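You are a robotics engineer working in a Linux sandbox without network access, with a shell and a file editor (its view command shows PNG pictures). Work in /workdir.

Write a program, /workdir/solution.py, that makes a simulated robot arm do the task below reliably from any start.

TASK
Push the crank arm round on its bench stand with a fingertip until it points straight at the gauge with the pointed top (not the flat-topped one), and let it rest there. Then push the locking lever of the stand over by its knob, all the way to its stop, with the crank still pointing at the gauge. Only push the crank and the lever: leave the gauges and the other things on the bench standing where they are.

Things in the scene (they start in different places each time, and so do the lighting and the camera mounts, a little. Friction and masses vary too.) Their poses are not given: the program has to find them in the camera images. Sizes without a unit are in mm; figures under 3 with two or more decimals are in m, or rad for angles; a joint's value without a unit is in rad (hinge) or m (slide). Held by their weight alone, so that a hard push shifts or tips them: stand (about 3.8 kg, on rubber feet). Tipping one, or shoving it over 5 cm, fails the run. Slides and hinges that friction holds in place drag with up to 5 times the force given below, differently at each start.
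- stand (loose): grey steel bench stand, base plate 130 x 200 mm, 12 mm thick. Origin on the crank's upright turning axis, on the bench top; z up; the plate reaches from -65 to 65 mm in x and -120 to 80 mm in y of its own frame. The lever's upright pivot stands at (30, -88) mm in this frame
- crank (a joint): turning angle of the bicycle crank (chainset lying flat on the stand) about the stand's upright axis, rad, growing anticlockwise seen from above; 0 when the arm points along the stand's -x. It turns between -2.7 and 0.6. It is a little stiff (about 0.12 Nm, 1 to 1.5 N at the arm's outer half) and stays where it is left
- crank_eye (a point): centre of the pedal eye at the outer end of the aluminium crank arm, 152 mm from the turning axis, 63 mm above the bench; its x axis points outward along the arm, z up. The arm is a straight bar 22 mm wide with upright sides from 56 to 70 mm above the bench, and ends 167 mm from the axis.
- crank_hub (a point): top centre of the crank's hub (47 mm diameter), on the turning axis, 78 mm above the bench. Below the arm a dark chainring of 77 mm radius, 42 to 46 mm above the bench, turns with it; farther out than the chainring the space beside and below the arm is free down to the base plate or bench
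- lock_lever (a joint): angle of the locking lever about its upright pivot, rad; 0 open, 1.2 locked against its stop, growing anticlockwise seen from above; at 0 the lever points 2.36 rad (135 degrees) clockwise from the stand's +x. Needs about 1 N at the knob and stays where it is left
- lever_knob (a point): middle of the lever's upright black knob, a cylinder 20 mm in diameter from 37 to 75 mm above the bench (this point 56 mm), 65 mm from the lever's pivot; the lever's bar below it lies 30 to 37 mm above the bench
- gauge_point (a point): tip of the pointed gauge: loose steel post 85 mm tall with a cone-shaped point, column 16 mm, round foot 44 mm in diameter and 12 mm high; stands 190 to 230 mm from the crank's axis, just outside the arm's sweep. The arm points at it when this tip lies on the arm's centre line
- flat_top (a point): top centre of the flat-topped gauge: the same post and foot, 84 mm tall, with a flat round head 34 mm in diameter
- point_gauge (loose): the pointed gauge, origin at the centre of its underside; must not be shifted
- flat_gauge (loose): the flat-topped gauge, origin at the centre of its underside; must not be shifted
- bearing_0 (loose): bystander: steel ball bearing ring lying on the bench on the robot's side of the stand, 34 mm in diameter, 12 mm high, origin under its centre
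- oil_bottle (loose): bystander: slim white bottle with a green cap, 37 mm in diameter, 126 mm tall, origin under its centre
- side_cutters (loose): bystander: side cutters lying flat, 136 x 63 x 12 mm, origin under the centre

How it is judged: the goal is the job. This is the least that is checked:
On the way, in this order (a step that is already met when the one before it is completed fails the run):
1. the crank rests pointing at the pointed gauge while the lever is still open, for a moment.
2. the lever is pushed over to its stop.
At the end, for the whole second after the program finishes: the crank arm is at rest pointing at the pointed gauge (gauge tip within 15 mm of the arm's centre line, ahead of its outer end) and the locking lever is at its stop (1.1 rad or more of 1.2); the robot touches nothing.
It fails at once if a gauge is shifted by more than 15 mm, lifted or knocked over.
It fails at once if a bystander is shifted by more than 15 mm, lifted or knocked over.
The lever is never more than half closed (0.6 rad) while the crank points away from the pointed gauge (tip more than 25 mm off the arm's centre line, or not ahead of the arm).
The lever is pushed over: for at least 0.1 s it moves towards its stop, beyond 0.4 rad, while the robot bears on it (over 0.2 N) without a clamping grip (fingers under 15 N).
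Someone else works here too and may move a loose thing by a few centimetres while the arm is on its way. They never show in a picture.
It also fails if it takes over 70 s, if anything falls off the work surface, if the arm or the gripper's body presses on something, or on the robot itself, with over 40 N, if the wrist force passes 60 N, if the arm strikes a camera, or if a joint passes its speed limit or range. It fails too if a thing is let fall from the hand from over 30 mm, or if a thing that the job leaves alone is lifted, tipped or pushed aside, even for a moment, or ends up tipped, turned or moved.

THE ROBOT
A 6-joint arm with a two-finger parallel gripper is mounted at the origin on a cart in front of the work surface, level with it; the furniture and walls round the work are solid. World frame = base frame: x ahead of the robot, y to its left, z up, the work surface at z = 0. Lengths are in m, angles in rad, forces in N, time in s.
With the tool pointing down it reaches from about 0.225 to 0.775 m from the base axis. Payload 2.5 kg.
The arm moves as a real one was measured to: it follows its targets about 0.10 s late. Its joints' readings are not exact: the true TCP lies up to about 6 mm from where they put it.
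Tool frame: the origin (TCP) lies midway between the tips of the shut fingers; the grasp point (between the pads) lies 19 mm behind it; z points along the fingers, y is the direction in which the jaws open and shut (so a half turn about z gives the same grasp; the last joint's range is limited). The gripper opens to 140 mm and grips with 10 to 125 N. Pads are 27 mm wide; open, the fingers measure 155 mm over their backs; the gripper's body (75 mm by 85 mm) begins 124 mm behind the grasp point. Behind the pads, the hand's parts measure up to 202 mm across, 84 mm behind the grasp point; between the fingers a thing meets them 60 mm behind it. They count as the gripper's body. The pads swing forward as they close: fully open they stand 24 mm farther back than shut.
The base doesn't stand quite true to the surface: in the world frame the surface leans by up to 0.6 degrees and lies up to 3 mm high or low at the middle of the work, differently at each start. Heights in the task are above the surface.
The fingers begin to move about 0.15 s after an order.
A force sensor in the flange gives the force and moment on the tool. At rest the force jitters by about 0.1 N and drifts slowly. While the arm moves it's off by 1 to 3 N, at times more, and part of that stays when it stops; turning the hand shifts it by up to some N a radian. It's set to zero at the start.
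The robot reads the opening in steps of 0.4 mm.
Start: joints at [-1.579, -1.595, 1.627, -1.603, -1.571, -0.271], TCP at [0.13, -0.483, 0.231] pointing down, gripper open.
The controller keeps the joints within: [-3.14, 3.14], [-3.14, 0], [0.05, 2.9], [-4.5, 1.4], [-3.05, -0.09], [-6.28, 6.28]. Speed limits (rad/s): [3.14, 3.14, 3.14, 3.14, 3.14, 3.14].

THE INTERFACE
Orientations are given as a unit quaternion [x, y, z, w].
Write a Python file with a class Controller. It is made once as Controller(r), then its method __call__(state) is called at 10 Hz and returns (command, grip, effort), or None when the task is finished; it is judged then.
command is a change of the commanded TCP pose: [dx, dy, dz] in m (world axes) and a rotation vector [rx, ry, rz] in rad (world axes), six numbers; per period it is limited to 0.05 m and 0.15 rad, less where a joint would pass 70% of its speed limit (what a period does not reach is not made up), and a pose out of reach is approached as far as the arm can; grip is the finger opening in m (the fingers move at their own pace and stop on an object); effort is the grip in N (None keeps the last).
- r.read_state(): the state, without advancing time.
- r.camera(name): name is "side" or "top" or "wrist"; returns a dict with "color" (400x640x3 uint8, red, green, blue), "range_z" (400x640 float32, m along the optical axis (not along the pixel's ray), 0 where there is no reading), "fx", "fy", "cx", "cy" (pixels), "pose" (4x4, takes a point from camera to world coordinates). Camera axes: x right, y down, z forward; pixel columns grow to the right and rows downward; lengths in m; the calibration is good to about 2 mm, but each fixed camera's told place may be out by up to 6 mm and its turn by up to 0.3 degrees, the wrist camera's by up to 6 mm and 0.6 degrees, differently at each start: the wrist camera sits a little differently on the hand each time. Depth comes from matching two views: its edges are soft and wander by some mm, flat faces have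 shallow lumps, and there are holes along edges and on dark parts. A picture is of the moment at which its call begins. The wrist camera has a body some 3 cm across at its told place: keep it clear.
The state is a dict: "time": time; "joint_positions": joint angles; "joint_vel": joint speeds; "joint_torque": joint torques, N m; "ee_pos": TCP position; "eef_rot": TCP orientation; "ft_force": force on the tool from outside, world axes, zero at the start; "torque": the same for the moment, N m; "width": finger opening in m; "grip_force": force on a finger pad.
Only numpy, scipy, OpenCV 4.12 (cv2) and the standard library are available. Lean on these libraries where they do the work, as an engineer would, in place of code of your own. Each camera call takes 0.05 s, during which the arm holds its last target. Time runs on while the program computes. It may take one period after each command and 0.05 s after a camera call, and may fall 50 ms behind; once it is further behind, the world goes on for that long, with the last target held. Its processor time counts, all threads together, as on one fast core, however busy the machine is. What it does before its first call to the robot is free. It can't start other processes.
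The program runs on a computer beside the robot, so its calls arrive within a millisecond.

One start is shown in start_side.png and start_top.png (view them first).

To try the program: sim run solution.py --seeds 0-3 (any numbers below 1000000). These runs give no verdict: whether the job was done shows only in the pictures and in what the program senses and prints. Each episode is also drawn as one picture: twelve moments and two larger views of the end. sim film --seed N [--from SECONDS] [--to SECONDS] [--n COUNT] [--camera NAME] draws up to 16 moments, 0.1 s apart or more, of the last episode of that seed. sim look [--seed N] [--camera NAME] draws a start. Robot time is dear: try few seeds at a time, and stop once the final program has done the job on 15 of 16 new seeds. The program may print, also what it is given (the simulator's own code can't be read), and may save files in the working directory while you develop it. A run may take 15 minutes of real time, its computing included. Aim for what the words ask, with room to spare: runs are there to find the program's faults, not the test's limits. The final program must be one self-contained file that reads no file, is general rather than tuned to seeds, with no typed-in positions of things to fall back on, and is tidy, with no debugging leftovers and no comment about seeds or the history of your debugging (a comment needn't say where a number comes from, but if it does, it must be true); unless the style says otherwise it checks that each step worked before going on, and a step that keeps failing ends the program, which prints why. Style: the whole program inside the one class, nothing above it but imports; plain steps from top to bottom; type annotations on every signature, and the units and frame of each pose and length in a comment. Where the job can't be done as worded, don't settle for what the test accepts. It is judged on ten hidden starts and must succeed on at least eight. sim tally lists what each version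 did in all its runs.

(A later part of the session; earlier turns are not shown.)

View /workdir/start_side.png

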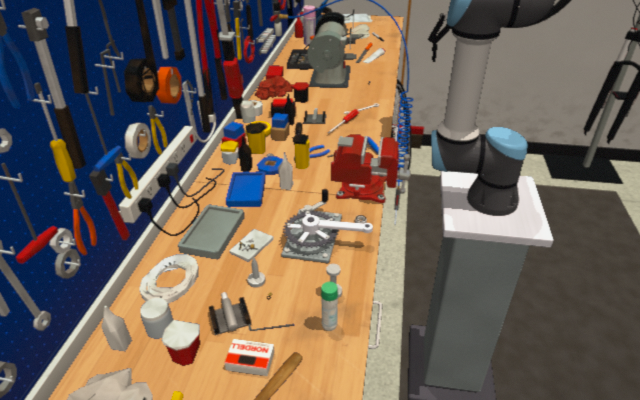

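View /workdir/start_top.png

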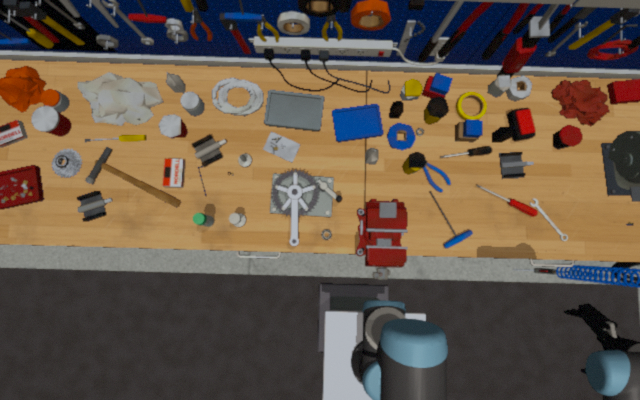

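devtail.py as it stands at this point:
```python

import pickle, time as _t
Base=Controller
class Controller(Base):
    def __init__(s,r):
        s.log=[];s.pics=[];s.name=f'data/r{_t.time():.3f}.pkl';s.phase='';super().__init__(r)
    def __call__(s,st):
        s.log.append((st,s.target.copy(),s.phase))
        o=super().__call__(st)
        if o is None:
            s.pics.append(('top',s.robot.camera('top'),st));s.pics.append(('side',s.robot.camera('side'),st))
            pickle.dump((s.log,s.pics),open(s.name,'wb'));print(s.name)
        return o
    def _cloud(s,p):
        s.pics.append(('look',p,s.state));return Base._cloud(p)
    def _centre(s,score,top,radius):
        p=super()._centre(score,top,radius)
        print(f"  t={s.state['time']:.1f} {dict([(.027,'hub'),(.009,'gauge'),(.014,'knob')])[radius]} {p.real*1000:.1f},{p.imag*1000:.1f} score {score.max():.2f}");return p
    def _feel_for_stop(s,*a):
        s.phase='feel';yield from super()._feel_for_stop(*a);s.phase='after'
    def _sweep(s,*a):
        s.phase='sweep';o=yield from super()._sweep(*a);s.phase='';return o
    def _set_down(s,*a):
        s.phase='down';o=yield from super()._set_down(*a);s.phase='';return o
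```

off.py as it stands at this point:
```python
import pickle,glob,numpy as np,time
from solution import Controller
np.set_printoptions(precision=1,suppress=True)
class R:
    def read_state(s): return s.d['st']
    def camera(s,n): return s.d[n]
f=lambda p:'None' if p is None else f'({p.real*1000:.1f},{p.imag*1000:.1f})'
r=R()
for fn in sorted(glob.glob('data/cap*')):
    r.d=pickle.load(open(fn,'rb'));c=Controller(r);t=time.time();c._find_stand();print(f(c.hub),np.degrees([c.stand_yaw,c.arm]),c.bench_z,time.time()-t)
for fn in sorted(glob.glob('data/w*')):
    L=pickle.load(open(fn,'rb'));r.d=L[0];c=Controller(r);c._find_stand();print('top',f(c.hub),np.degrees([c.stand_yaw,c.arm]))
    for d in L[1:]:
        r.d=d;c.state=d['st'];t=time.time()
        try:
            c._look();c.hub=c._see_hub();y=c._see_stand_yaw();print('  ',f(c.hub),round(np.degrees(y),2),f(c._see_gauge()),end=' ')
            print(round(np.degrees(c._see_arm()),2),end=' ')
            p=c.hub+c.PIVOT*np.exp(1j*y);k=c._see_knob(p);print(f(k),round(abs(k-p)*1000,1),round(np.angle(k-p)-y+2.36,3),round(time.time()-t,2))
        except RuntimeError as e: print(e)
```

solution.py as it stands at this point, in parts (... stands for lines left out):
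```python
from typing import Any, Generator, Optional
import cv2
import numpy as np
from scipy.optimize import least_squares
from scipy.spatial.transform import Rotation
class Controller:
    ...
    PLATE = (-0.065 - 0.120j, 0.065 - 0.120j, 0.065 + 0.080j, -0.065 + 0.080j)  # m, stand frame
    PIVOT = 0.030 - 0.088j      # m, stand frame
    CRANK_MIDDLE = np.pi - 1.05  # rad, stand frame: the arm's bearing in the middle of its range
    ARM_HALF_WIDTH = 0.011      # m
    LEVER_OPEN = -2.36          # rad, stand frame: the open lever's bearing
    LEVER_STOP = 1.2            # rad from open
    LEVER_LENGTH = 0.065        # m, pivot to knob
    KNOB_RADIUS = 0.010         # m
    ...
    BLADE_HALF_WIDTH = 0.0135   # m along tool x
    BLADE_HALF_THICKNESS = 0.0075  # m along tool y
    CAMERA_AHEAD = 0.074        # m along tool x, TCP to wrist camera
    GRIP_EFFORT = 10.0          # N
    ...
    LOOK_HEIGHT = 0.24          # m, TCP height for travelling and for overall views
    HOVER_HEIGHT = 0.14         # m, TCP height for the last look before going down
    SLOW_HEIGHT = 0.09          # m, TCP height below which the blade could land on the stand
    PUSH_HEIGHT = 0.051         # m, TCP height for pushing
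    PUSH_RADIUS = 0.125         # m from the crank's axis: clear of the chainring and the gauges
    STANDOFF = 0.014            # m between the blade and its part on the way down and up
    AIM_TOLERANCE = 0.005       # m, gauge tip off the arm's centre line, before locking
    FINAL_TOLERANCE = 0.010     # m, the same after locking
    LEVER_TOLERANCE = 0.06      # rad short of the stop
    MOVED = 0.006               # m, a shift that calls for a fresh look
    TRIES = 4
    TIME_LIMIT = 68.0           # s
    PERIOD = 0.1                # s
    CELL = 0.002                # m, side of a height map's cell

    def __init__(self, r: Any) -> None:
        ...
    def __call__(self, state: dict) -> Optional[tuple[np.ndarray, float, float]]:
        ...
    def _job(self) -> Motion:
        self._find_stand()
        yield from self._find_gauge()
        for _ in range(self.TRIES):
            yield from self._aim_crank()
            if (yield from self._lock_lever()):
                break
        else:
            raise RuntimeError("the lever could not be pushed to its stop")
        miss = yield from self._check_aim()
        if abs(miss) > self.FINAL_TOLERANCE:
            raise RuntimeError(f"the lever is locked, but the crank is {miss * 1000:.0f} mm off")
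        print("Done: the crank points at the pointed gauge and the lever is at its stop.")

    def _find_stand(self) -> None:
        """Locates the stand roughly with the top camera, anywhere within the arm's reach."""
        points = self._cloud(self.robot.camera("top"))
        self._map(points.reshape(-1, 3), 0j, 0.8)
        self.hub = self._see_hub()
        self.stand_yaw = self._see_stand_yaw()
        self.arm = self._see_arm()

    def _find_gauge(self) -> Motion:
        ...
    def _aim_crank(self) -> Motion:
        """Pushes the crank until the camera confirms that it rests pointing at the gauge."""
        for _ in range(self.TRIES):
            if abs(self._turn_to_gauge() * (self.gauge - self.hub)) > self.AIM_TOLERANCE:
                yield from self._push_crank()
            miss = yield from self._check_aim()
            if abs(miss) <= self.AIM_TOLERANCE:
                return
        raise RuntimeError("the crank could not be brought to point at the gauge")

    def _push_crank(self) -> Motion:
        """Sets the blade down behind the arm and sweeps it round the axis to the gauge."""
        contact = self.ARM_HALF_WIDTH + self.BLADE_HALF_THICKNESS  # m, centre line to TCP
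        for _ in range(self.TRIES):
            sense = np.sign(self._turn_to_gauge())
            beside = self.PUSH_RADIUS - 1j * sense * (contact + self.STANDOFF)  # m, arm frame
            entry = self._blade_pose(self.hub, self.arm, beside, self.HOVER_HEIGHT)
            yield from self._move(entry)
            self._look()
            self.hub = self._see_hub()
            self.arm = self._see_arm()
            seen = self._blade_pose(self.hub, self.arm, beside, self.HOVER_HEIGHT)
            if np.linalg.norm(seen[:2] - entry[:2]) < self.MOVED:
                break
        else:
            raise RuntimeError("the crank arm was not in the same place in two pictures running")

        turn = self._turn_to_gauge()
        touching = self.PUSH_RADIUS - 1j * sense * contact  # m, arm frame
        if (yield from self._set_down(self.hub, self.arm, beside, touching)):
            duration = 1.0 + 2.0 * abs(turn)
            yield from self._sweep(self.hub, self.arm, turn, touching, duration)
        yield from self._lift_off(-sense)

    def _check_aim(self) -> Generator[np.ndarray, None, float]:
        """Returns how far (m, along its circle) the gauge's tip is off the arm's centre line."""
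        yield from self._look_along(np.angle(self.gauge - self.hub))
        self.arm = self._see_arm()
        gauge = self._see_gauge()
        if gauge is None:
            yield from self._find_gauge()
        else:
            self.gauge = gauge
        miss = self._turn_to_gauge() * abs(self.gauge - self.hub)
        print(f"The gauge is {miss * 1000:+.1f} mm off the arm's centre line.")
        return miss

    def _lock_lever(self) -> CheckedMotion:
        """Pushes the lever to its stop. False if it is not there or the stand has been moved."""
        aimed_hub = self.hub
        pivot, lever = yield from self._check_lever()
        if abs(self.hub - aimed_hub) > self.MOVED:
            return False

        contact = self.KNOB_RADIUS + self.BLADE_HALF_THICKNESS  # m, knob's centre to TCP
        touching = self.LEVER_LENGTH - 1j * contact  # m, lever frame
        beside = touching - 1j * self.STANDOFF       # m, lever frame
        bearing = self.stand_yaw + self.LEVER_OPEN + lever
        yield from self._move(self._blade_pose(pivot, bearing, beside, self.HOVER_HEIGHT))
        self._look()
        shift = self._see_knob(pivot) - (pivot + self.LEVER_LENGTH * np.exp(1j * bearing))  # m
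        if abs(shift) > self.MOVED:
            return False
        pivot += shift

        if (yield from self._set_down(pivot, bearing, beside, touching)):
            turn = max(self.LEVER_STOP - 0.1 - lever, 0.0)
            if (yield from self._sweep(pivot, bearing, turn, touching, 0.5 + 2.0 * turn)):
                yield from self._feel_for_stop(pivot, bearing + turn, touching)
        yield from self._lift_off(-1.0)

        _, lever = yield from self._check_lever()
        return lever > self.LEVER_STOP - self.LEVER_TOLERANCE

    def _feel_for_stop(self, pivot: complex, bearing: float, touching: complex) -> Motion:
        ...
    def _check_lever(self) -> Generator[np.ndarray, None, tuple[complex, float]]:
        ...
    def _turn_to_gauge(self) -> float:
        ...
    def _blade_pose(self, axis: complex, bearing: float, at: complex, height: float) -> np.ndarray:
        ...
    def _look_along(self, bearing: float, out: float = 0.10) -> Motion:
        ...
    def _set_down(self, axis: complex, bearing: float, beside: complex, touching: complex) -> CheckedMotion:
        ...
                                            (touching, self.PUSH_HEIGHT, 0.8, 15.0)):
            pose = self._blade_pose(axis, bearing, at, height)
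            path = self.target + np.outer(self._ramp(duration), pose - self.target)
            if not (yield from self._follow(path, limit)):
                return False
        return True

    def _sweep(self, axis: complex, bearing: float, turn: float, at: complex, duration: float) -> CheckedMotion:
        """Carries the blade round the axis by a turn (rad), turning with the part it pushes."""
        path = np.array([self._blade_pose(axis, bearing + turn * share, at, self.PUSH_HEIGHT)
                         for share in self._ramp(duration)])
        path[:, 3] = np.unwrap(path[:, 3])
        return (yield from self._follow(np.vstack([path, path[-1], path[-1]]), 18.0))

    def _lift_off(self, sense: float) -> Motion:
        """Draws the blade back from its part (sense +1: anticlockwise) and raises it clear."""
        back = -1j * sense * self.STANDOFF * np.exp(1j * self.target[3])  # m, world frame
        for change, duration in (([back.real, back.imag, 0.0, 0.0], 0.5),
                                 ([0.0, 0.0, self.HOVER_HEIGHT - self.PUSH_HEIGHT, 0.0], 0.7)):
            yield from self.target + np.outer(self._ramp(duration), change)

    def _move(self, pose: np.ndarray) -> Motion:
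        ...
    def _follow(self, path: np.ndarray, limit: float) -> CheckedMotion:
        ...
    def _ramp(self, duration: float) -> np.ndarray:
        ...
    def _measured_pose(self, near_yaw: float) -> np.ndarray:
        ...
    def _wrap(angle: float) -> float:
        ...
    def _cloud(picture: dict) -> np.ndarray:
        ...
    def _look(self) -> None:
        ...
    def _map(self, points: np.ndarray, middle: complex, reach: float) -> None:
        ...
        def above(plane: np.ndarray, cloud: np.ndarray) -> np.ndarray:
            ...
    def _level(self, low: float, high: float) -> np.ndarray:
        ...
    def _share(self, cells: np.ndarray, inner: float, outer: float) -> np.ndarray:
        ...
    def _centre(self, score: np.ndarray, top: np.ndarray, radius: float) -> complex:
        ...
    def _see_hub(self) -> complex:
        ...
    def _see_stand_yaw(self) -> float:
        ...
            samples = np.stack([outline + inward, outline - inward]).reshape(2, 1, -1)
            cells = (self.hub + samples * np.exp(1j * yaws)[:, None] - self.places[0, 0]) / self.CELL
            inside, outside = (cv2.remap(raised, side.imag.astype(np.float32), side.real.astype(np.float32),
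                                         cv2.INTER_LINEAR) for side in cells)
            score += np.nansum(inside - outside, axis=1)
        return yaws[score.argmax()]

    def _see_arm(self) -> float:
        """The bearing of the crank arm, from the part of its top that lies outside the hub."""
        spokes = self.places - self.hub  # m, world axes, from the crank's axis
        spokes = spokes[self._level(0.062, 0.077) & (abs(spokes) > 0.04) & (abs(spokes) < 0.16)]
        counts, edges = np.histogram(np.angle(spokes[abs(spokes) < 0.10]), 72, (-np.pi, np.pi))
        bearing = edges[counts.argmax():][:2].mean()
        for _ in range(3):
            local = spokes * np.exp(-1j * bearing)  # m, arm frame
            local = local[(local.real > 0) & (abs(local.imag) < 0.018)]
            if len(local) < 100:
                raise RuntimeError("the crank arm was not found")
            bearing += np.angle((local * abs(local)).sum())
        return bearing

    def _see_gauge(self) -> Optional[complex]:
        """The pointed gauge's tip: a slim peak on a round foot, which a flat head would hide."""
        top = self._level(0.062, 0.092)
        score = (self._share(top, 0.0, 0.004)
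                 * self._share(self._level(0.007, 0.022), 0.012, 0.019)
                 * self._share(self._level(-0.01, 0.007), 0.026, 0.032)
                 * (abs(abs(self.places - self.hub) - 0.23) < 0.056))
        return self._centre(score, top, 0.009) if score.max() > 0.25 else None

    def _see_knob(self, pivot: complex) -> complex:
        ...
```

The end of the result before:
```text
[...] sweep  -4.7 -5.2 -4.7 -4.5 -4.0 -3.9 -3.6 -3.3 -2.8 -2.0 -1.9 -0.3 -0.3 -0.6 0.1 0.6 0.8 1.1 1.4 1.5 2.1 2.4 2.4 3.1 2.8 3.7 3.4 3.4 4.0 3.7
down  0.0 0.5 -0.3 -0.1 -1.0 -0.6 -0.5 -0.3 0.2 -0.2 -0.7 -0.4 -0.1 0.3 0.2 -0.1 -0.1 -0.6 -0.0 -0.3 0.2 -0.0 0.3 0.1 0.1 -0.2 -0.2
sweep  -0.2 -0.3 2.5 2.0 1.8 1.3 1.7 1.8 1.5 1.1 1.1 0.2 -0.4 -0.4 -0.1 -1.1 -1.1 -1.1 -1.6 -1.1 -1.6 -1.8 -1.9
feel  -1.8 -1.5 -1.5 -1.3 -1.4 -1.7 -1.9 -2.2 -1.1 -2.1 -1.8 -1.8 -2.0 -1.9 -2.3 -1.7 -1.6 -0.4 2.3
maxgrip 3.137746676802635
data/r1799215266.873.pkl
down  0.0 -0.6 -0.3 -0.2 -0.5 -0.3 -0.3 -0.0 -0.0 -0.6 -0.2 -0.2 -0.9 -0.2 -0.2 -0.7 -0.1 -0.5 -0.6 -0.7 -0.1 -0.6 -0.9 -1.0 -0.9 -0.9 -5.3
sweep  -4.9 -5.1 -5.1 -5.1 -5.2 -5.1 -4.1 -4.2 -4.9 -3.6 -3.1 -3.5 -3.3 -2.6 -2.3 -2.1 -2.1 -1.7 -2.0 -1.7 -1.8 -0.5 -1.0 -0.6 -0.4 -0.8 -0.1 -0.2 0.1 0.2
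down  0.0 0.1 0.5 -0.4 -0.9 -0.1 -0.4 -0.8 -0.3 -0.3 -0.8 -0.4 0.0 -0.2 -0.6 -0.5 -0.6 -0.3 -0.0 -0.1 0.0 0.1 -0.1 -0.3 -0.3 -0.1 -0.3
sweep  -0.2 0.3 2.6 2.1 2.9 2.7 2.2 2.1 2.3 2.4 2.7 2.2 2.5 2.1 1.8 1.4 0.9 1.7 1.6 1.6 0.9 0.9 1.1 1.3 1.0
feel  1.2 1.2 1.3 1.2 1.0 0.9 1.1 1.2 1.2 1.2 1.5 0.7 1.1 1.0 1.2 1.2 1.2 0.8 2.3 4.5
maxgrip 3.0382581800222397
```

```bash
cd /workdir; python3 - <<'E'
s=open('solution.py').read()
s=s.replace('''a slim peak on a round foot, which a flat head would hide."""
        top = self._level(0.062, 0.092)
        score = (self._share(top, 0.0, 0.004)
''','''a slim peak, with no wide head, on a round foot."""
        top = self._level(0.062, 0.092)
        score = ((self._share(top, 0.0, 0.004) - 4 * self._share(top, 0.012, 0.019))
''').replace("if score.max() > 0.25 else","if score.max() > 0.3 else")
s=s.replace('''        for _ in range(self.TRIES):
            if abs(self._turn_to_gauge() * (self.gauge - self.hub)) > self.AIM_TOLERANCE:
                yield from self._push_crank()
            miss = yield from self._check_aim()
            if abs(miss) <= self.AIM_TOLERANCE:
                return
        raise RuntimeError("the crank could not be brought to point at the gauge")

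    def _push_crank(self) -> Motion:
        """Sets the blade down behind the arm and sweeps it round the axis to the gauge."""
''','''        lead = 0.0  # rad added to a push to make up for what the last one missed by
        for _ in range(self.TRIES):
            yield from self._push_crank(lead)
            if abs((yield from self._check_aim())) <= self.AIM_TOLERANCE:
                return
            lead = lead + self._turn_to_gauge() if abs(self._turn_to_gauge()) < 0.06 else 0.0
        raise RuntimeError("the crank could not be brought to point at the gauge")

    def _push_crank(self, lead: float) -> Motion:
        """Sets the blade down behind the arm and sweeps it round to the gauge, plus `lead` (rad)."""
''')
s=s.replace("        turn = self._turn_to_gauge()\n        touching","        turn = self._turn_to_gauge() + lead\n        touching")
s=s.replace('''        for _ in range(self.TRIES):
            yield from self._aim_crank()
            if (yield from self._lock_lever()):
                break
''','''        yield from self._aim_crank()
        for _ in range(self.TRIES):
            if (yield from self._lock_lever()):
                break
            if abs((yield from self._check_aim())) > self.FINAL_TOLERANCE:
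                yield from self._aim_crank()
''')
open('solution.py','w').write(s)
s=open('devtail.py').read()
s=s.replace("return Base._cloud(p)","s.pics.append(('side',s.robot.camera('side'),s.state));return Base._cloud(p)")
open('devtail.py','w').write(s)
E
cat solution.py devtail.py > dev.py; sed 's/from solution/from dev/' off.py | python3 - | grep -E "gauge"; rm data/r*; sim run dev.py --seeds 10-15
```

```text
  t=5.5 gauge 590.5,487.9 score 0.73
  t=7.1 gauge 591.3,490.3 score 0.71
  t=8.8 gauge 591.4,488.3 score 0.73
  t=5.5 gauge 403.2,445.3 score 0.74
  t=7.1 gauge 403.2,444.4 score 0.71
  t=5.5 gauge 362.7,448.0 score 0.74
  t=7.1 gauge 363.5,451.2 score 0.70
seed 10: ran (45.18 s, 0.07 s of it while the program computed)
  peaks (forces smoothed over 0.04 s; joint_speed as a share of its limit): {'wrist_N': 9.54, 'joint_speed': 0.48}
  printed:
      t=0.0 hub 533.9,268.0 score 0.69
      t=4.7 hub 534.8,271.2 score 0.84
      t=6.2 hub 538.1,268.2 score 0.85
      t=6.2 gauge 661.0,442.6 score 0.78
      t=7.4 hub 534.2,270.0 score 0.67
      t=18.7 hub 539.1,268.2 score 0.84
      t=18.7 gauge 661.3,442.5 score 0.80
    The gauge is -5.9 mm off the arm's centre line.
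      t=20.8 hub 538.6,266.2 score 0.61
      t=28.2 hub 538.2,268.6 score 0.86
      t=28.2 gauge 660.4,443.3 score 0.83
    The gauge is +4.9 mm off the arm's centre line.
      t=29.4 hub 534.6,270.5 score 0.85
      t=29.4 knob 519.4,130.8 score 0.98
    The lever stands at 0.19 rad.
      t=31.0 knob 518.3,129.2 score 1.00
      t=42.5 hub 533.7,270.6 score 0.86
      t=42.5 knob 582.3,122.1 score 1.00
    The lever stands at 1.23 rad.
      t=43.7 hub 538.9,268.4 score 0.85
      t=43.7 gauge 661.6,442.4 score 0.80
    The gauge is +3.5 mm off the arm's centre line.
    Done: the crank points at the pointed gauge and the lever is at its stop.
    data/r1799215359.823.pkl
seed 11: ran (35.2 s, 0.1 s of it while the program computed)
  peaks (forces smoothed over 0.04 s; joint_speed as a share of its limit): {'wrist_N': 11.1, 'joint_speed': 0.45}
  printed:
      t=0.0 hub 481.7,280.5 score 0.73
      t=4.6 hub 492.4,284.1 score 0.84
      t=6.1 hub 493.0,282.4 score 0.84
      t=6.1 gauge 602.1,468.2 score 0.78
      t=7.3 hub 491.9,284.7 score 0.67
      t=18.6 hub 493.9,282.3 score 0.85
      t=18.6 gauge 602.6,468.0 score 0.80
    The gauge is -4.5 mm off the arm's centre line.
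      t=19.8 hub 492.0,283.9 score 0.85
      t=19.8 knob 474.7,142.8 score 0.98
    The lever stands at 0.21 rad.
      t=21.4 knob 475.1,144.0 score 1.00
      t=32.5 hub 492.0,284.5 score 0.86
      t=32.5 knob 536.1,132.7 score 1.00
    The lever stands at 1.20 rad.
      t=33.7 hub 493.4,282.9 score 0.85
      t=33.7 gauge 601.6,467.8 score 0.77
    The gauge is -4.1 mm off the arm's centre line.
    Done: the crank points at the pointed gauge and the lever is at its stop.
    data/r1799215359.877.pkl
seed 12: ran (35.89 s, 0.19 s of it while the program computed)
  peaks (forces smoothed over 0.04 s; joint_speed as a share of its limit): {'wrist_N': 6.76, 'joint_speed': 0.44}
  printed:
      t=0.0 hub 498.8,308.7 score 0.68
      t=5.0 hub 497.3,311.6 score 0.82
      t=6.5 hub 500.7,309.9 score 0.84
      t=6.5 gauge 602.6,496.1 score 0.71
      t=7.8 hub 497.7,310.6 score 0.62
      t=19.1 hub 501.6,310.0 score 0.85
      t=19.1 gauge 602.2,496.0 score 0.69
    The gauge is -4.0 mm off the arm's centre line.
      t=20.3 hub 497.7,310.6 score 0.86
      t=20.3 knob 476.7,176.5 score 1.00
    The lever stands at 0.04 rad.
      t=21.7 knob 475.8,176.0 score 1.00
      t=33.2 hub 498.1,311.2 score 0.85
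      t=33.2 knob 546.2,161.1 score 1.00
    The lever stands at 1.20 rad.
      t=34.4 hub 501.2,309.8 score 0.86
      t=34.4 gauge 602.1,496.1 score 0.68
    The gauge is -4.2 mm off the arm's centre line.
    Done: the crank points at the pointed gauge and the lever is at its stop.
    data/r1799215359.437.pkl
seed 13: ran (31.28 s, 0.08 s of it while the program computed)
  peaks (forces smoothed over 0.04 s; joint_speed as a share of its limit): {'wrist_N': 8.21, 'joint_speed': 0.43}
  printed:
      t=0.0 hub 518.2,286.9 score 0.68
      t=4.6 hub 515.3,288.1 score 0.84
      t=4.6 gauge 395.9,450.8 score 0.79
      t=5.6 hub 514.1,287.4 score 0.62
      t=14.9 hub 515.1,288.7 score 0.85
      t=14.9 gauge 395.9,451.0 score 0.82
    The gauge is -0.4 mm off the arm's centre line.
      t=15.9 hub 513.9,286.8 score 0.85
      t=15.9 knob 508.9,150.7 score 0.98
    The lever stands at 0.04 rad.
      t=17.4 knob 508.1,151.8 score 1.00
      t=28.8 hub 514.0,287.1 score 0.85
      t=28.8 knob 579.1,143.5 score 1.00
    The lever stands at 1.17 rad.
      t=29.8 hub 515.0,288.2 score 0.85
      t=29.8 gauge 396.0,451.3 score 0.85
    The gauge is -0.3 mm off the arm's centre line.
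    Done: the crank points at the pointed gauge and the lever is at its stop.
    data/r1799215359.944.pkl
seed 14: ran (35.87 s, 0.17 s of it while the program computed)
  peaks (forces smoothed over 0.04 s; joint_speed as a share of its limit): {'wrist_N': 10.65, 'joint_speed': 0.45}
  printed:
      t=0.0 hub 529.8,272.3 score 0.67
      t=4.6 hub 531.1,270.8 score 0.84
      t=6.1 hub 533.1,268.2 score 0.85
      t=6.1 gauge 614.5,445.6 score 0.80
      t=7.5 hub 530.0,269.6 score 0.65
      t=18.9 hub 534.1,268.3 score 0.85
      t=18.9 gauge 614.5,444.6 score 0.73
    The gauge is -3.5 mm off the arm's centre line.
      t=20.1 hub 530.8,269.7 score 0.84
      t=20.1 knob 528.5,130.8 score 1.00
    The lever stands at 0.15 rad.
      t=21.7 knob 526.8,130.3 score 1.00
      t=33.2 hub 530.9,269.8 score 0.85
      t=33.2 knob 594.0,126.6 score 1.00
    The lever stands at 1.22 rad.
      t=34.4 hub 533.7,268.6 score 0.85
      t=34.4 gauge 614.2,444.5 score 0.64
    The gauge is -2.9 mm off the arm's centre line.
    Done: the crank points at the pointed gauge and the lever is at its stop.
    data/r1799215402.634.pkl
seed 15: ran (46.46 s, 0.36 s of it while the program computed)
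  peaks (forces smoothed over 0.04 s; joint_speed as a share of its limit): {'wrist_N': 9.33, 'joint_speed': 0.44}
  printed:
      t=0.0 hub 521.1,302.0 score 0.71
      t=4.9 hub 518.4,302.8 score 0.84
      t=6.4 hub 521.7,303.1 score 0.85
      t=6.4 gauge 633.9,474.9 score 0.76
      t=7.8 hub 518.0,302.0 score 0.65
      t=19.6 hub 522.4,303.5 score 0.85
      t=19.6 gauge 634.0,474.8 score 0.76
    The gauge is -8.7 mm off the arm's centre line.
      t=21.8 hub 523.9,300.1 score 0.59
      t=29.2 hub 522.1,302.8 score 0.85
      t=29.2 gauge 634.0,474.5 score 0.78
    The gauge is +3.6 mm off the arm's centre line.
      t=30.4 hub 518.9,302.4 score 0.84
      t=30.4 knob 499.8,163.7 score 1.00
    The lever stands at 0.16 rad.
      t=32.1 knob 500.3,162.2 score 1.00
      t=43.7 hub 519.1,302.8 score 0.84
      t=43.7 knob 562.1,153.3 score 1.00
    The lever stands at 1.23 rad.
      t=45.0 hub 522.8,303.1 score 0.84
      t=45.0 gauge 634.4,474.3 score 0.79
    The gauge is +3.5 mm off the arm's centre line.
    Done: the crank points at the pointed gauge and the lever is at its stop.
    data/r1799215403.808.pkl
seed 10 drawn, picture: /workdir/pics/film_17_10.png
seed 11 drawn, picture: /workdir/pics/film_17_11.png
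seed 12 drawn, picture: /workdir/pics/film_17_12.png
seed 13 drawn, picture: /workdir/pics/film_17_13.png
seed 14 drawn, picture: /workdir/pics/film_17_14.png
seed 15 drawn, picture: /workdir/pics/film_17_15.png
6 run
```

```bash
cd /workdir; cat > cal.py <<'E'
import pickle,glob,numpy as np,cv2
from scipy.spatial.transform import Rotation as R
from solution import Controller as C
np.set_printoptions(precision=1,suppress=True,linewidth=160)
rows=[]
for fn in sorted(glob.glob('data/r*')):
    log,pics=pickle.load(open(fn,'rb'));print(fn);row=[]
    for k,p,st in pics[1:]:
        if k!='look':continue
        T=R.from_quat(st['eef_rot']).as_matrix()
        x,y,z=np.moveaxis((C._cloud(p)-st['ee_pos'])@T,-1,0)
        b=(abs(x-.0135)<.012)&(abs(y)<.03)&(abs(z+.035)<.025);face=np.median(x[b]);m=b&(abs(x-face)<.0015)
        mid=np.percentile(y[m],[5,95])
        u=(abs(x-face)<.002)&(z<-.09)&(z>-.13)&(abs(y)<.07)
        dark=p['color'].max(2)<40
        cs=[]
        for v in (232,):
            uu=np.nonzero(dark[v,280:335])[0]+280; cs+=[uu.min(),uu.max()] if len(uu) else []
        print(f"t {st['time']:.1f} yaw {np.degrees(np.arctan2(T[1,0],T[0,0])):.0f} face {face*1000:.1f} y",mid*1000,round(mid.mean()*1000,1),m.sum(),'upper',round(np.percentile(y[u],[5,95]).mean()*1000,1),cs,st['width'],round(st['grip_force'],1))
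        row.append(cv2.resize(p['color'][205:305,255:355,::-1],None,fx=2,fy=2))
    rows.append(np.hstack((row+[row[0]*0]*8)[:8]))
cv2.imwrite('pics/a.png',np.clip(np.vstack(rows)*2.,0,255).astype(np.uint8))
E
python3 cal.py
```

View /workdir/pics/a.png

```text
data/r1799215359.437.pkl
t 5.0 yaw 27 face 13.4 y [-5.3  6.3] 0.5 511 upper 0.8 [np.int64(293), np.int64(318)] 0.0 0.0
t 6.5 yaw -30 face 13.6 y [-5.4  6.3] 0.5 572 upper 0.8 [np.int64(294), np.int64(317)] 0.0 0.0
t 7.8 yaw -2 face 13.5 y [-5.2  5.7] 0.3 437 upper -0.1 [np.int64(293), np.int64(317)] 0.0 0.0
t 19.1 yaw -29 face 13.5 y [-5.6  6.2] 0.3 527 upper 0.6 [np.int64(294), np.int64(317)] -0.0 0.0
t 20.3 yaw -3 face 13.7 y [-5.5  5.8] 0.2 485 upper 0.7 [np.int64(294), np.int64(317)] 0.0 0.0
t 21.7 yaw 44 face 13.6 y [-5.7  5.9] 0.1 560 upper 0.8 [np.int64(294), np.int64(316)] -0.0 0.0
t 33.2 yaw -3 face 13.5 y [-5.5  5.9] 0.2 500 upper 0.6 [np.int64(293), np.int64(317)] -0.0 0.0
t 34.4 yaw -29 face 13.6 y [-5.6  5.8] 0.1 525 upper 0.7 [np.int64(294), np.int64(317)] -0.0 0.0
data/r1799215359.823.pkl
t 4.7 yaw 26 face 8.8 y [-8.4  2.3] -3.1 507 upper -2.3 [np.int64(290), np.int64(310)] 0.0 0.0
t 6.2 yaw -31 face 8.7 y [-8.4  2.7] -2.9 498 upper -2.4 [np.int64(290), np.int64(311)] 0.0 0.0
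t 7.4 yaw -11 face 8.5 y [-9.   2.6] -3.2 490 upper -2.7 [np.int64(289), np.int64(311)] 0.0 0.0
t 18.7 yaw -36 face 8.5 y [-8.8  3. ] -2.9 569 upper -2.5 [np.int64(290), np.int64(311)] -0.0 0.0
t 20.8 yaw -123 face 8.9 y [-8.6  2.9] -2.8 503 upper -1.9 [np.int64(290), np.int64(311)] -0.0 0.0
t 28.2 yaw -35 face 8.9 y [-8.6  2.4] -3.1 518 upper -1.6 [np.int64(290), np.int64(311)] -0.0 0.0
t 29.4 yaw -4 face 8.6 y [-8.9  3. ] -3.0 512 upper -2.2 [np.int64(290), np.int64(310)] 0.0 0.0
t 31.0 yaw 52 face 8.7 y [-8.6  2.7] -3.0 584 upper -2.3 [np.int64(290), np.int64(311)] -0.0 0.0
t 42.5 yaw -4 face 8.9 y [-8.1  2.5] -2.8 521 upper -1.7 [np.int64(290), np.int64(310)] -0.0 0.0
t 43.7 yaw -36 face 8.7 y [-8.7  2.9] -2.9 415 upper -2.5 [np.int64(290), np.int64(311)] 0.0 0.0
data/r1799215359.877.pkl
t 4.6 yaw 28 face 7.4 y [-2.5  8.9] 3.2 562 upper 2.6 [np.int64(301), np.int64(320)] 0.0 0.0
t 6.1 yaw -29 face 7.3 y [-2.7  9. ] 3.1 570 upper 1.6 [np.int64(301), np.int64(321)] 0.0 0.0
t 7.3 yaw -6 face 7.1 y [-2.8  9.1] 3.2 501 upper 1.9 [np.int64(301), np.int64(321)] 0.0 0.0
t 18.6 yaw -31 face 7.0 y [-2.9  9.1] 3.1 566 upper 2.0 [np.int64(301), np.int64(321)] -0.0 0.0
t 19.8 yaw -2 face 7.1 y [-2.7  9.1] 3.2 538 upper 1.5 [np.int64(301), np.int64(321)] 0.0 0.0
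t 21.4 yaw 52 face 7.2 y [-2.8  9.2] 3.2 615 upper 2.3 [np.int64(301), np.int64(320)] 0.0 0.0
t 32.5 yaw -5 face 7.1 y [-2.7  9.3] 3.3 450 upper 2.2 [np.int64(301), np.int64(320)] -0.0 0.0
t 33.7 yaw -31 face 7.3 y [-2.8  9.1] 3.1 589 upper 2.7 [np.int64(301), np.int64(321)] 0.0 0.0
data/r1799215359.944.pkl
t 4.6 yaw 33 face 12.2 y [-1.6 10.3] 4.3 621 upper 4.1 [] 0.0 0.0
t 5.6 yaw 3 face 12.1 y [-1.9 10.1] 4.1 641 upper 4.0 [] 0.0 0.0
t 14.9 yaw 36 face 12.2 y [-1.9 10.3] 4.2 638 upper 3.9 [] -0.0 0.0
t 15.9 yaw 4 face 12.1 y [-1.8 10.2] 4.2 648 upper 4.0 [] 0.0 0.0
t 17.4 yaw 51 face 12.0 y [-1.9  9.9] 4.0 624 upper 4.1 [np.int64(302), np.int64(315)] -0.0 0.0
t 28.8 yaw 4 face 12.1 y [-1.8 10. ] 4.1 634 upper 3.5 [] -0.0 0.0
t 29.8 yaw 36 face 12.0 y [-1.7  9.9] 4.1 629 upper 4.0 [np.int64(309), np.int64(309)] -0.0 0.0
data/r1799215402.634.pkl
t 4.6 yaw 32 face 9.5 y [-3.8  7.3] 1.8 591 upper 3.5 [] 0.0 0.0
t 6.1 yaw -25 face 9.5 y [-3.9  7.3] 1.7 605 upper 2.7 [] 0.0 0.0
t 7.5 yaw 4 face 9.6 y [-4.1  7.5] 1.7 629 upper 3.0 [] 0.0 0.0
t 18.9 yaw -26 face 9.3 y [-4.   7.4] 1.7 599 upper 2.6 [] -0.0 0.0
t 20.1 yaw 2 face 9.3 y [-4.   7.5] 1.7 616 upper 3.1 [] 0.0 0.0
t 21.7 yaw 56 face 9.3 y [-3.8  7.7] 2.0 610 upper 2.6 [] 0.0 0.0
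t 33.2 yaw 2 face 9.5 y [-3.9  7.3] 1.7 601 upper 2.7 [] -0.0 0.0
t 34.4 yaw -26 face 9.4 y [-3.9  7.6] 1.9 621 upper 2.5 [] 0.0 0.0
data/r1799215403.808.pkl
t 4.9 yaw 26 face 12.6 y [-10.2   1.4] -4.4 585 upper -4.1 [] 0.0 0.0
t 6.4 yaw -31 face 12.5 y [-10.3   1.5] -4.4 594 upper -4.4 [] 0.0 0.0
t 7.8 yaw 10 face 12.5 y [-10.4   1.3] -4.6 614 upper -4.4 [] 0.0 0.0
t 19.6 yaw -34 face 12.6 y [-10.2   1.2] -4.5 587 upper -4.6 [] -0.0 0.0
t 21.8 yaw -121 face 12.5 y [-10.5   1.5] -4.5 615 upper -4.4 [] -0.0 0.0
t 29.2 yaw -32 face 12.6 y [-10.2   1.3] -4.5 583 upper -4.6 [] -0.0 0.0
t 30.4 yaw -4 face 12.4 y [-10.4   1.3] -4.6 599 upper -4.7 [] 0.0 0.0
t 32.1 yaw 49 face 12.5 y [-10.5   1.3] -4.6 588 upper -4.0 [] -0.0 0.0
t 43.7 yaw -5 face 12.4 y [-10.3   1.4] -4.5 591 upper -4.3 [] -0.0 0.0
t 45.0 yaw -34 face 12.5 y [-10.2   1.4] -4.4 577 upper -4.8 [] 0.0 0.0
```

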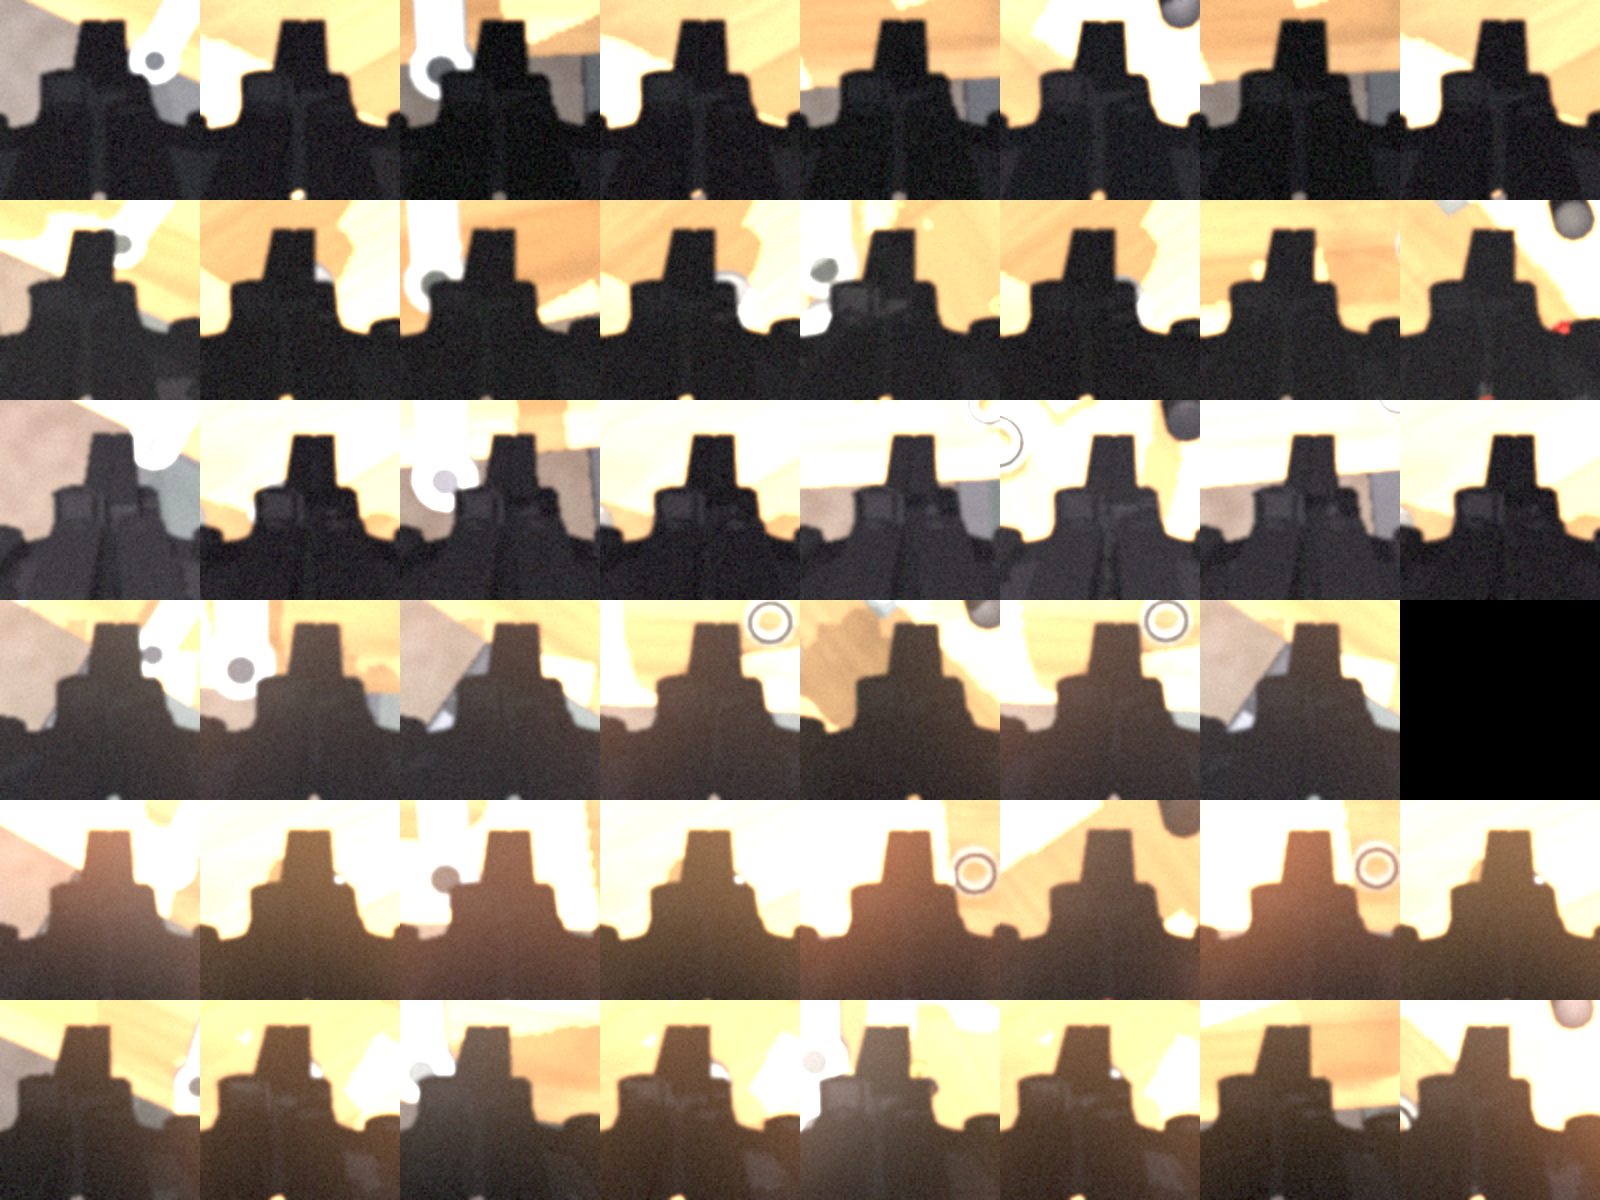

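```bash
cd /workdir; cat > reg.py <<'E'
import pickle,glob,numpy as np,sys
from solution import Controller as C
np.set_printoptions(precision=1,suppress=True,linewidth=160)
class Rb:
    def read_state(s): return s.st
    def camera(s,n): return s.p
for hw in (.0135,.011):
  C.BLADE_HALF_WIDTH=hw;print(hw)
  for fn in sorted(glob.glob('data/r*')):
    log,pics=pickle.load(open(fn,'rb'));L=[x for x in pics if x[0]=='look'];r=Rb();_,r.p,r.st=L[0];c=C(r);c._find_stand()
    ends=[log[i] for i in range(len(log)-1) if log[i][2]=='sweep' and log[i+1][2]=='']
    H=[];Y=[];out=[];prev=None
    for _,r.p,st in L[1:]:
        c.state=st;c._look()
        try: c.hub=c._see_hub();arm=c._see_arm()
        except RuntimeError: continue
        yaw=c._measured_pose(0)[3];H.append(c.hub);Y.append(np.exp(1j*yaw))
        if ends and st['time']>ends[0][0]['time']:
            e=ends.pop(0)[0]['ee_pos'];b=e[0]+1j*e[1]
            out.append((((b-c.hub)*np.exp(-1j*arm)).imag*1000,((b-prev)*np.exp(-1j*arm)).imag*1000))
        prev=c.hub
    A=np.c_[np.ones(len(Y)),Y];w=np.linalg.lstsq(A,np.array(H),rcond=None)[0]
    print('e',np.round(w[1]*1000,1),'res',abs(A@w-H).max().round(4),'contact (check hub, hover hub)',np.array(out).ravel())
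E
python3 reg.py
```

```text
0.0135
e (0.4+3.8j) res 0.0013 contact (check hub, hover hub) [18.1 14.4]
e (0.2+3.4j) res 0.0022 contact (check hub, hover hub) [18.  12.9 16.9 18.7]
e (1.7+1.8j) res 0.0011 contact (check hub, hover hub) [17.8 14.9]
e (1.1-1j) res 0.0015 contact (check hub, hover hub) [19.3 17.7]
e (2.1+3.7j) res 0.0016 contact (check hub, hover hub) [18.4 14.2]
e (-1.4+3.2j) res 0.0013 contact (check hub, hover hub) [15.3 12.4 14.8 17.8]
0.011
e (-2+3.8j) res 0.0012 contact (check hub, hover hub) [15.6 12.2]
e (-2.4+3.4j) res 0.0024 contact (check hub, hover hub) [15.6 10.6 14.5 18.6]
e (-1+1.6j) res 0.0013 contact (check hub, hover hub) [15.4 12.6]
e (-1.5-0.8j) res 0.0014 contact (check hub, hover hub) [16.7 15.7]
e (-0.5+3.7j) res 0.0018 contact (check hub, hover hub) [15.9 12. ]
e (-3.9+3.1j) res 0.0012 contact (check hub, hover hub) [12.7 10.6 12.3 17.7]
```

```bash
cd /workdir; cat > df.py <<'E'
import pickle,glob,numpy as np,cv2,sys
rows=[]
for fn in sys.argv[1:]:
    log,pics=pickle.load(open(fn,'rb'));S=[x[1]['color'][150:380,170:420,::-1] for x in pics if x[0]=='side']
    a=cv2.cvtColor(S[0],cv2.COLOR_BGR2GRAY);b=cv2.cvtColor(S[-1],cv2.COLOR_BGR2GRAY)
    rows.append(cv2.resize(np.dstack([b,b,a]),None,fx=1.6,fy=1.6))
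while len(rows)%4: rows.append(rows[0]*0)
cv2.imwrite('pics/a.png',np.vstack([np.hstack(rows[i:i+4]) for i in range(0,len(rows),4)]))
E
python3 df.py data/r*
python3 - <<'E'
s=open('solution.py').read()
a=s.index('        contact = self.ARM_HALF_WIDTH');b=s.index('    def _check_aim')
s=s[:a]+'''        contact = self.ARM_HALF_WIDTH + self.BLADE_HALF_THICKNESS  # m, centre line to TCP
        sense = np.sign(self._turn_to_gauge())
        touching = self.PUSH_RADIUS - 1j * sense * contact  # m, arm frame
        beside = touching - 1j * sense * self.STANDOFF      # m, arm frame
        yield from self._move(self._blade_pose(self.hub, self.arm, beside, self.HOVER_HEIGHT))
        self._look()
        hub = self._see_hub()
        arm = self._see_arm(hub)
        if abs(hub - self.hub) > self.MOVED or abs(self._wrap(arm - self.arm)) > 0.12:
            print("The crank is not where it was seen before.")
            self.hub = hub
            return

        # The push starts by the close picture and ends by the one that showed the gauge too.
        if (yield from self._set_down(hub, arm, beside, touching)):
            yield from self._sweep(self.hub, self.arm, self._turn_to_gauge() + lead, touching)
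        yield from self._lift_off(-sense)

'''+s[b:]
s=s.replace("self.arm = self._see_arm()","self.arm = self._see_arm(self.hub)")
s=s.replace('''    def _see_arm(self) -> float:
        """The bearing of the crank arm, from the part of its top that lies outside the hub."""
        spokes = self.places - self.hub''','''    def _see_arm(self, hub: complex) -> float:
        """The bearing of the crank arm, from the part of its top that lies outside the hub."""
        spokes = self.places - hub''')
s=s.replace("turn, touching, 0.5 + 2.0 * turn)","turn, touching)")
a=s.index('    def _sweep');b=s.index('    def _lift_off')
s=s[:a]+'''    def _sweep(self, axis: complex, bearing: float, turn: float, at: complex) -> CheckedMotion:
        """Carries the blade round the axis by a turn (rad), turning with the part it pushes."""
        shares = np.r_[0.0, self._ramp(0.8 + 1.8 * abs(turn)), 1.0, 1.0]
        path = np.array([self._blade_pose(axis, bearing + turn * share, at, self.PUSH_HEIGHT) for share in shares])
        path[:, 3] = np.unwrap(path[:, 3])
        path += np.outer(1 - shares, self.target - path[0])  # eases from where the blade is onto the arc
        return (yield from self._follow(path, 18.0))

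'''+s[b:]
s=s.replace("MOVED = 0.006 ","MOVED = 0.010 ")
open('solution.py','w').write(s)
E
```

View /workdir/pics/a.png

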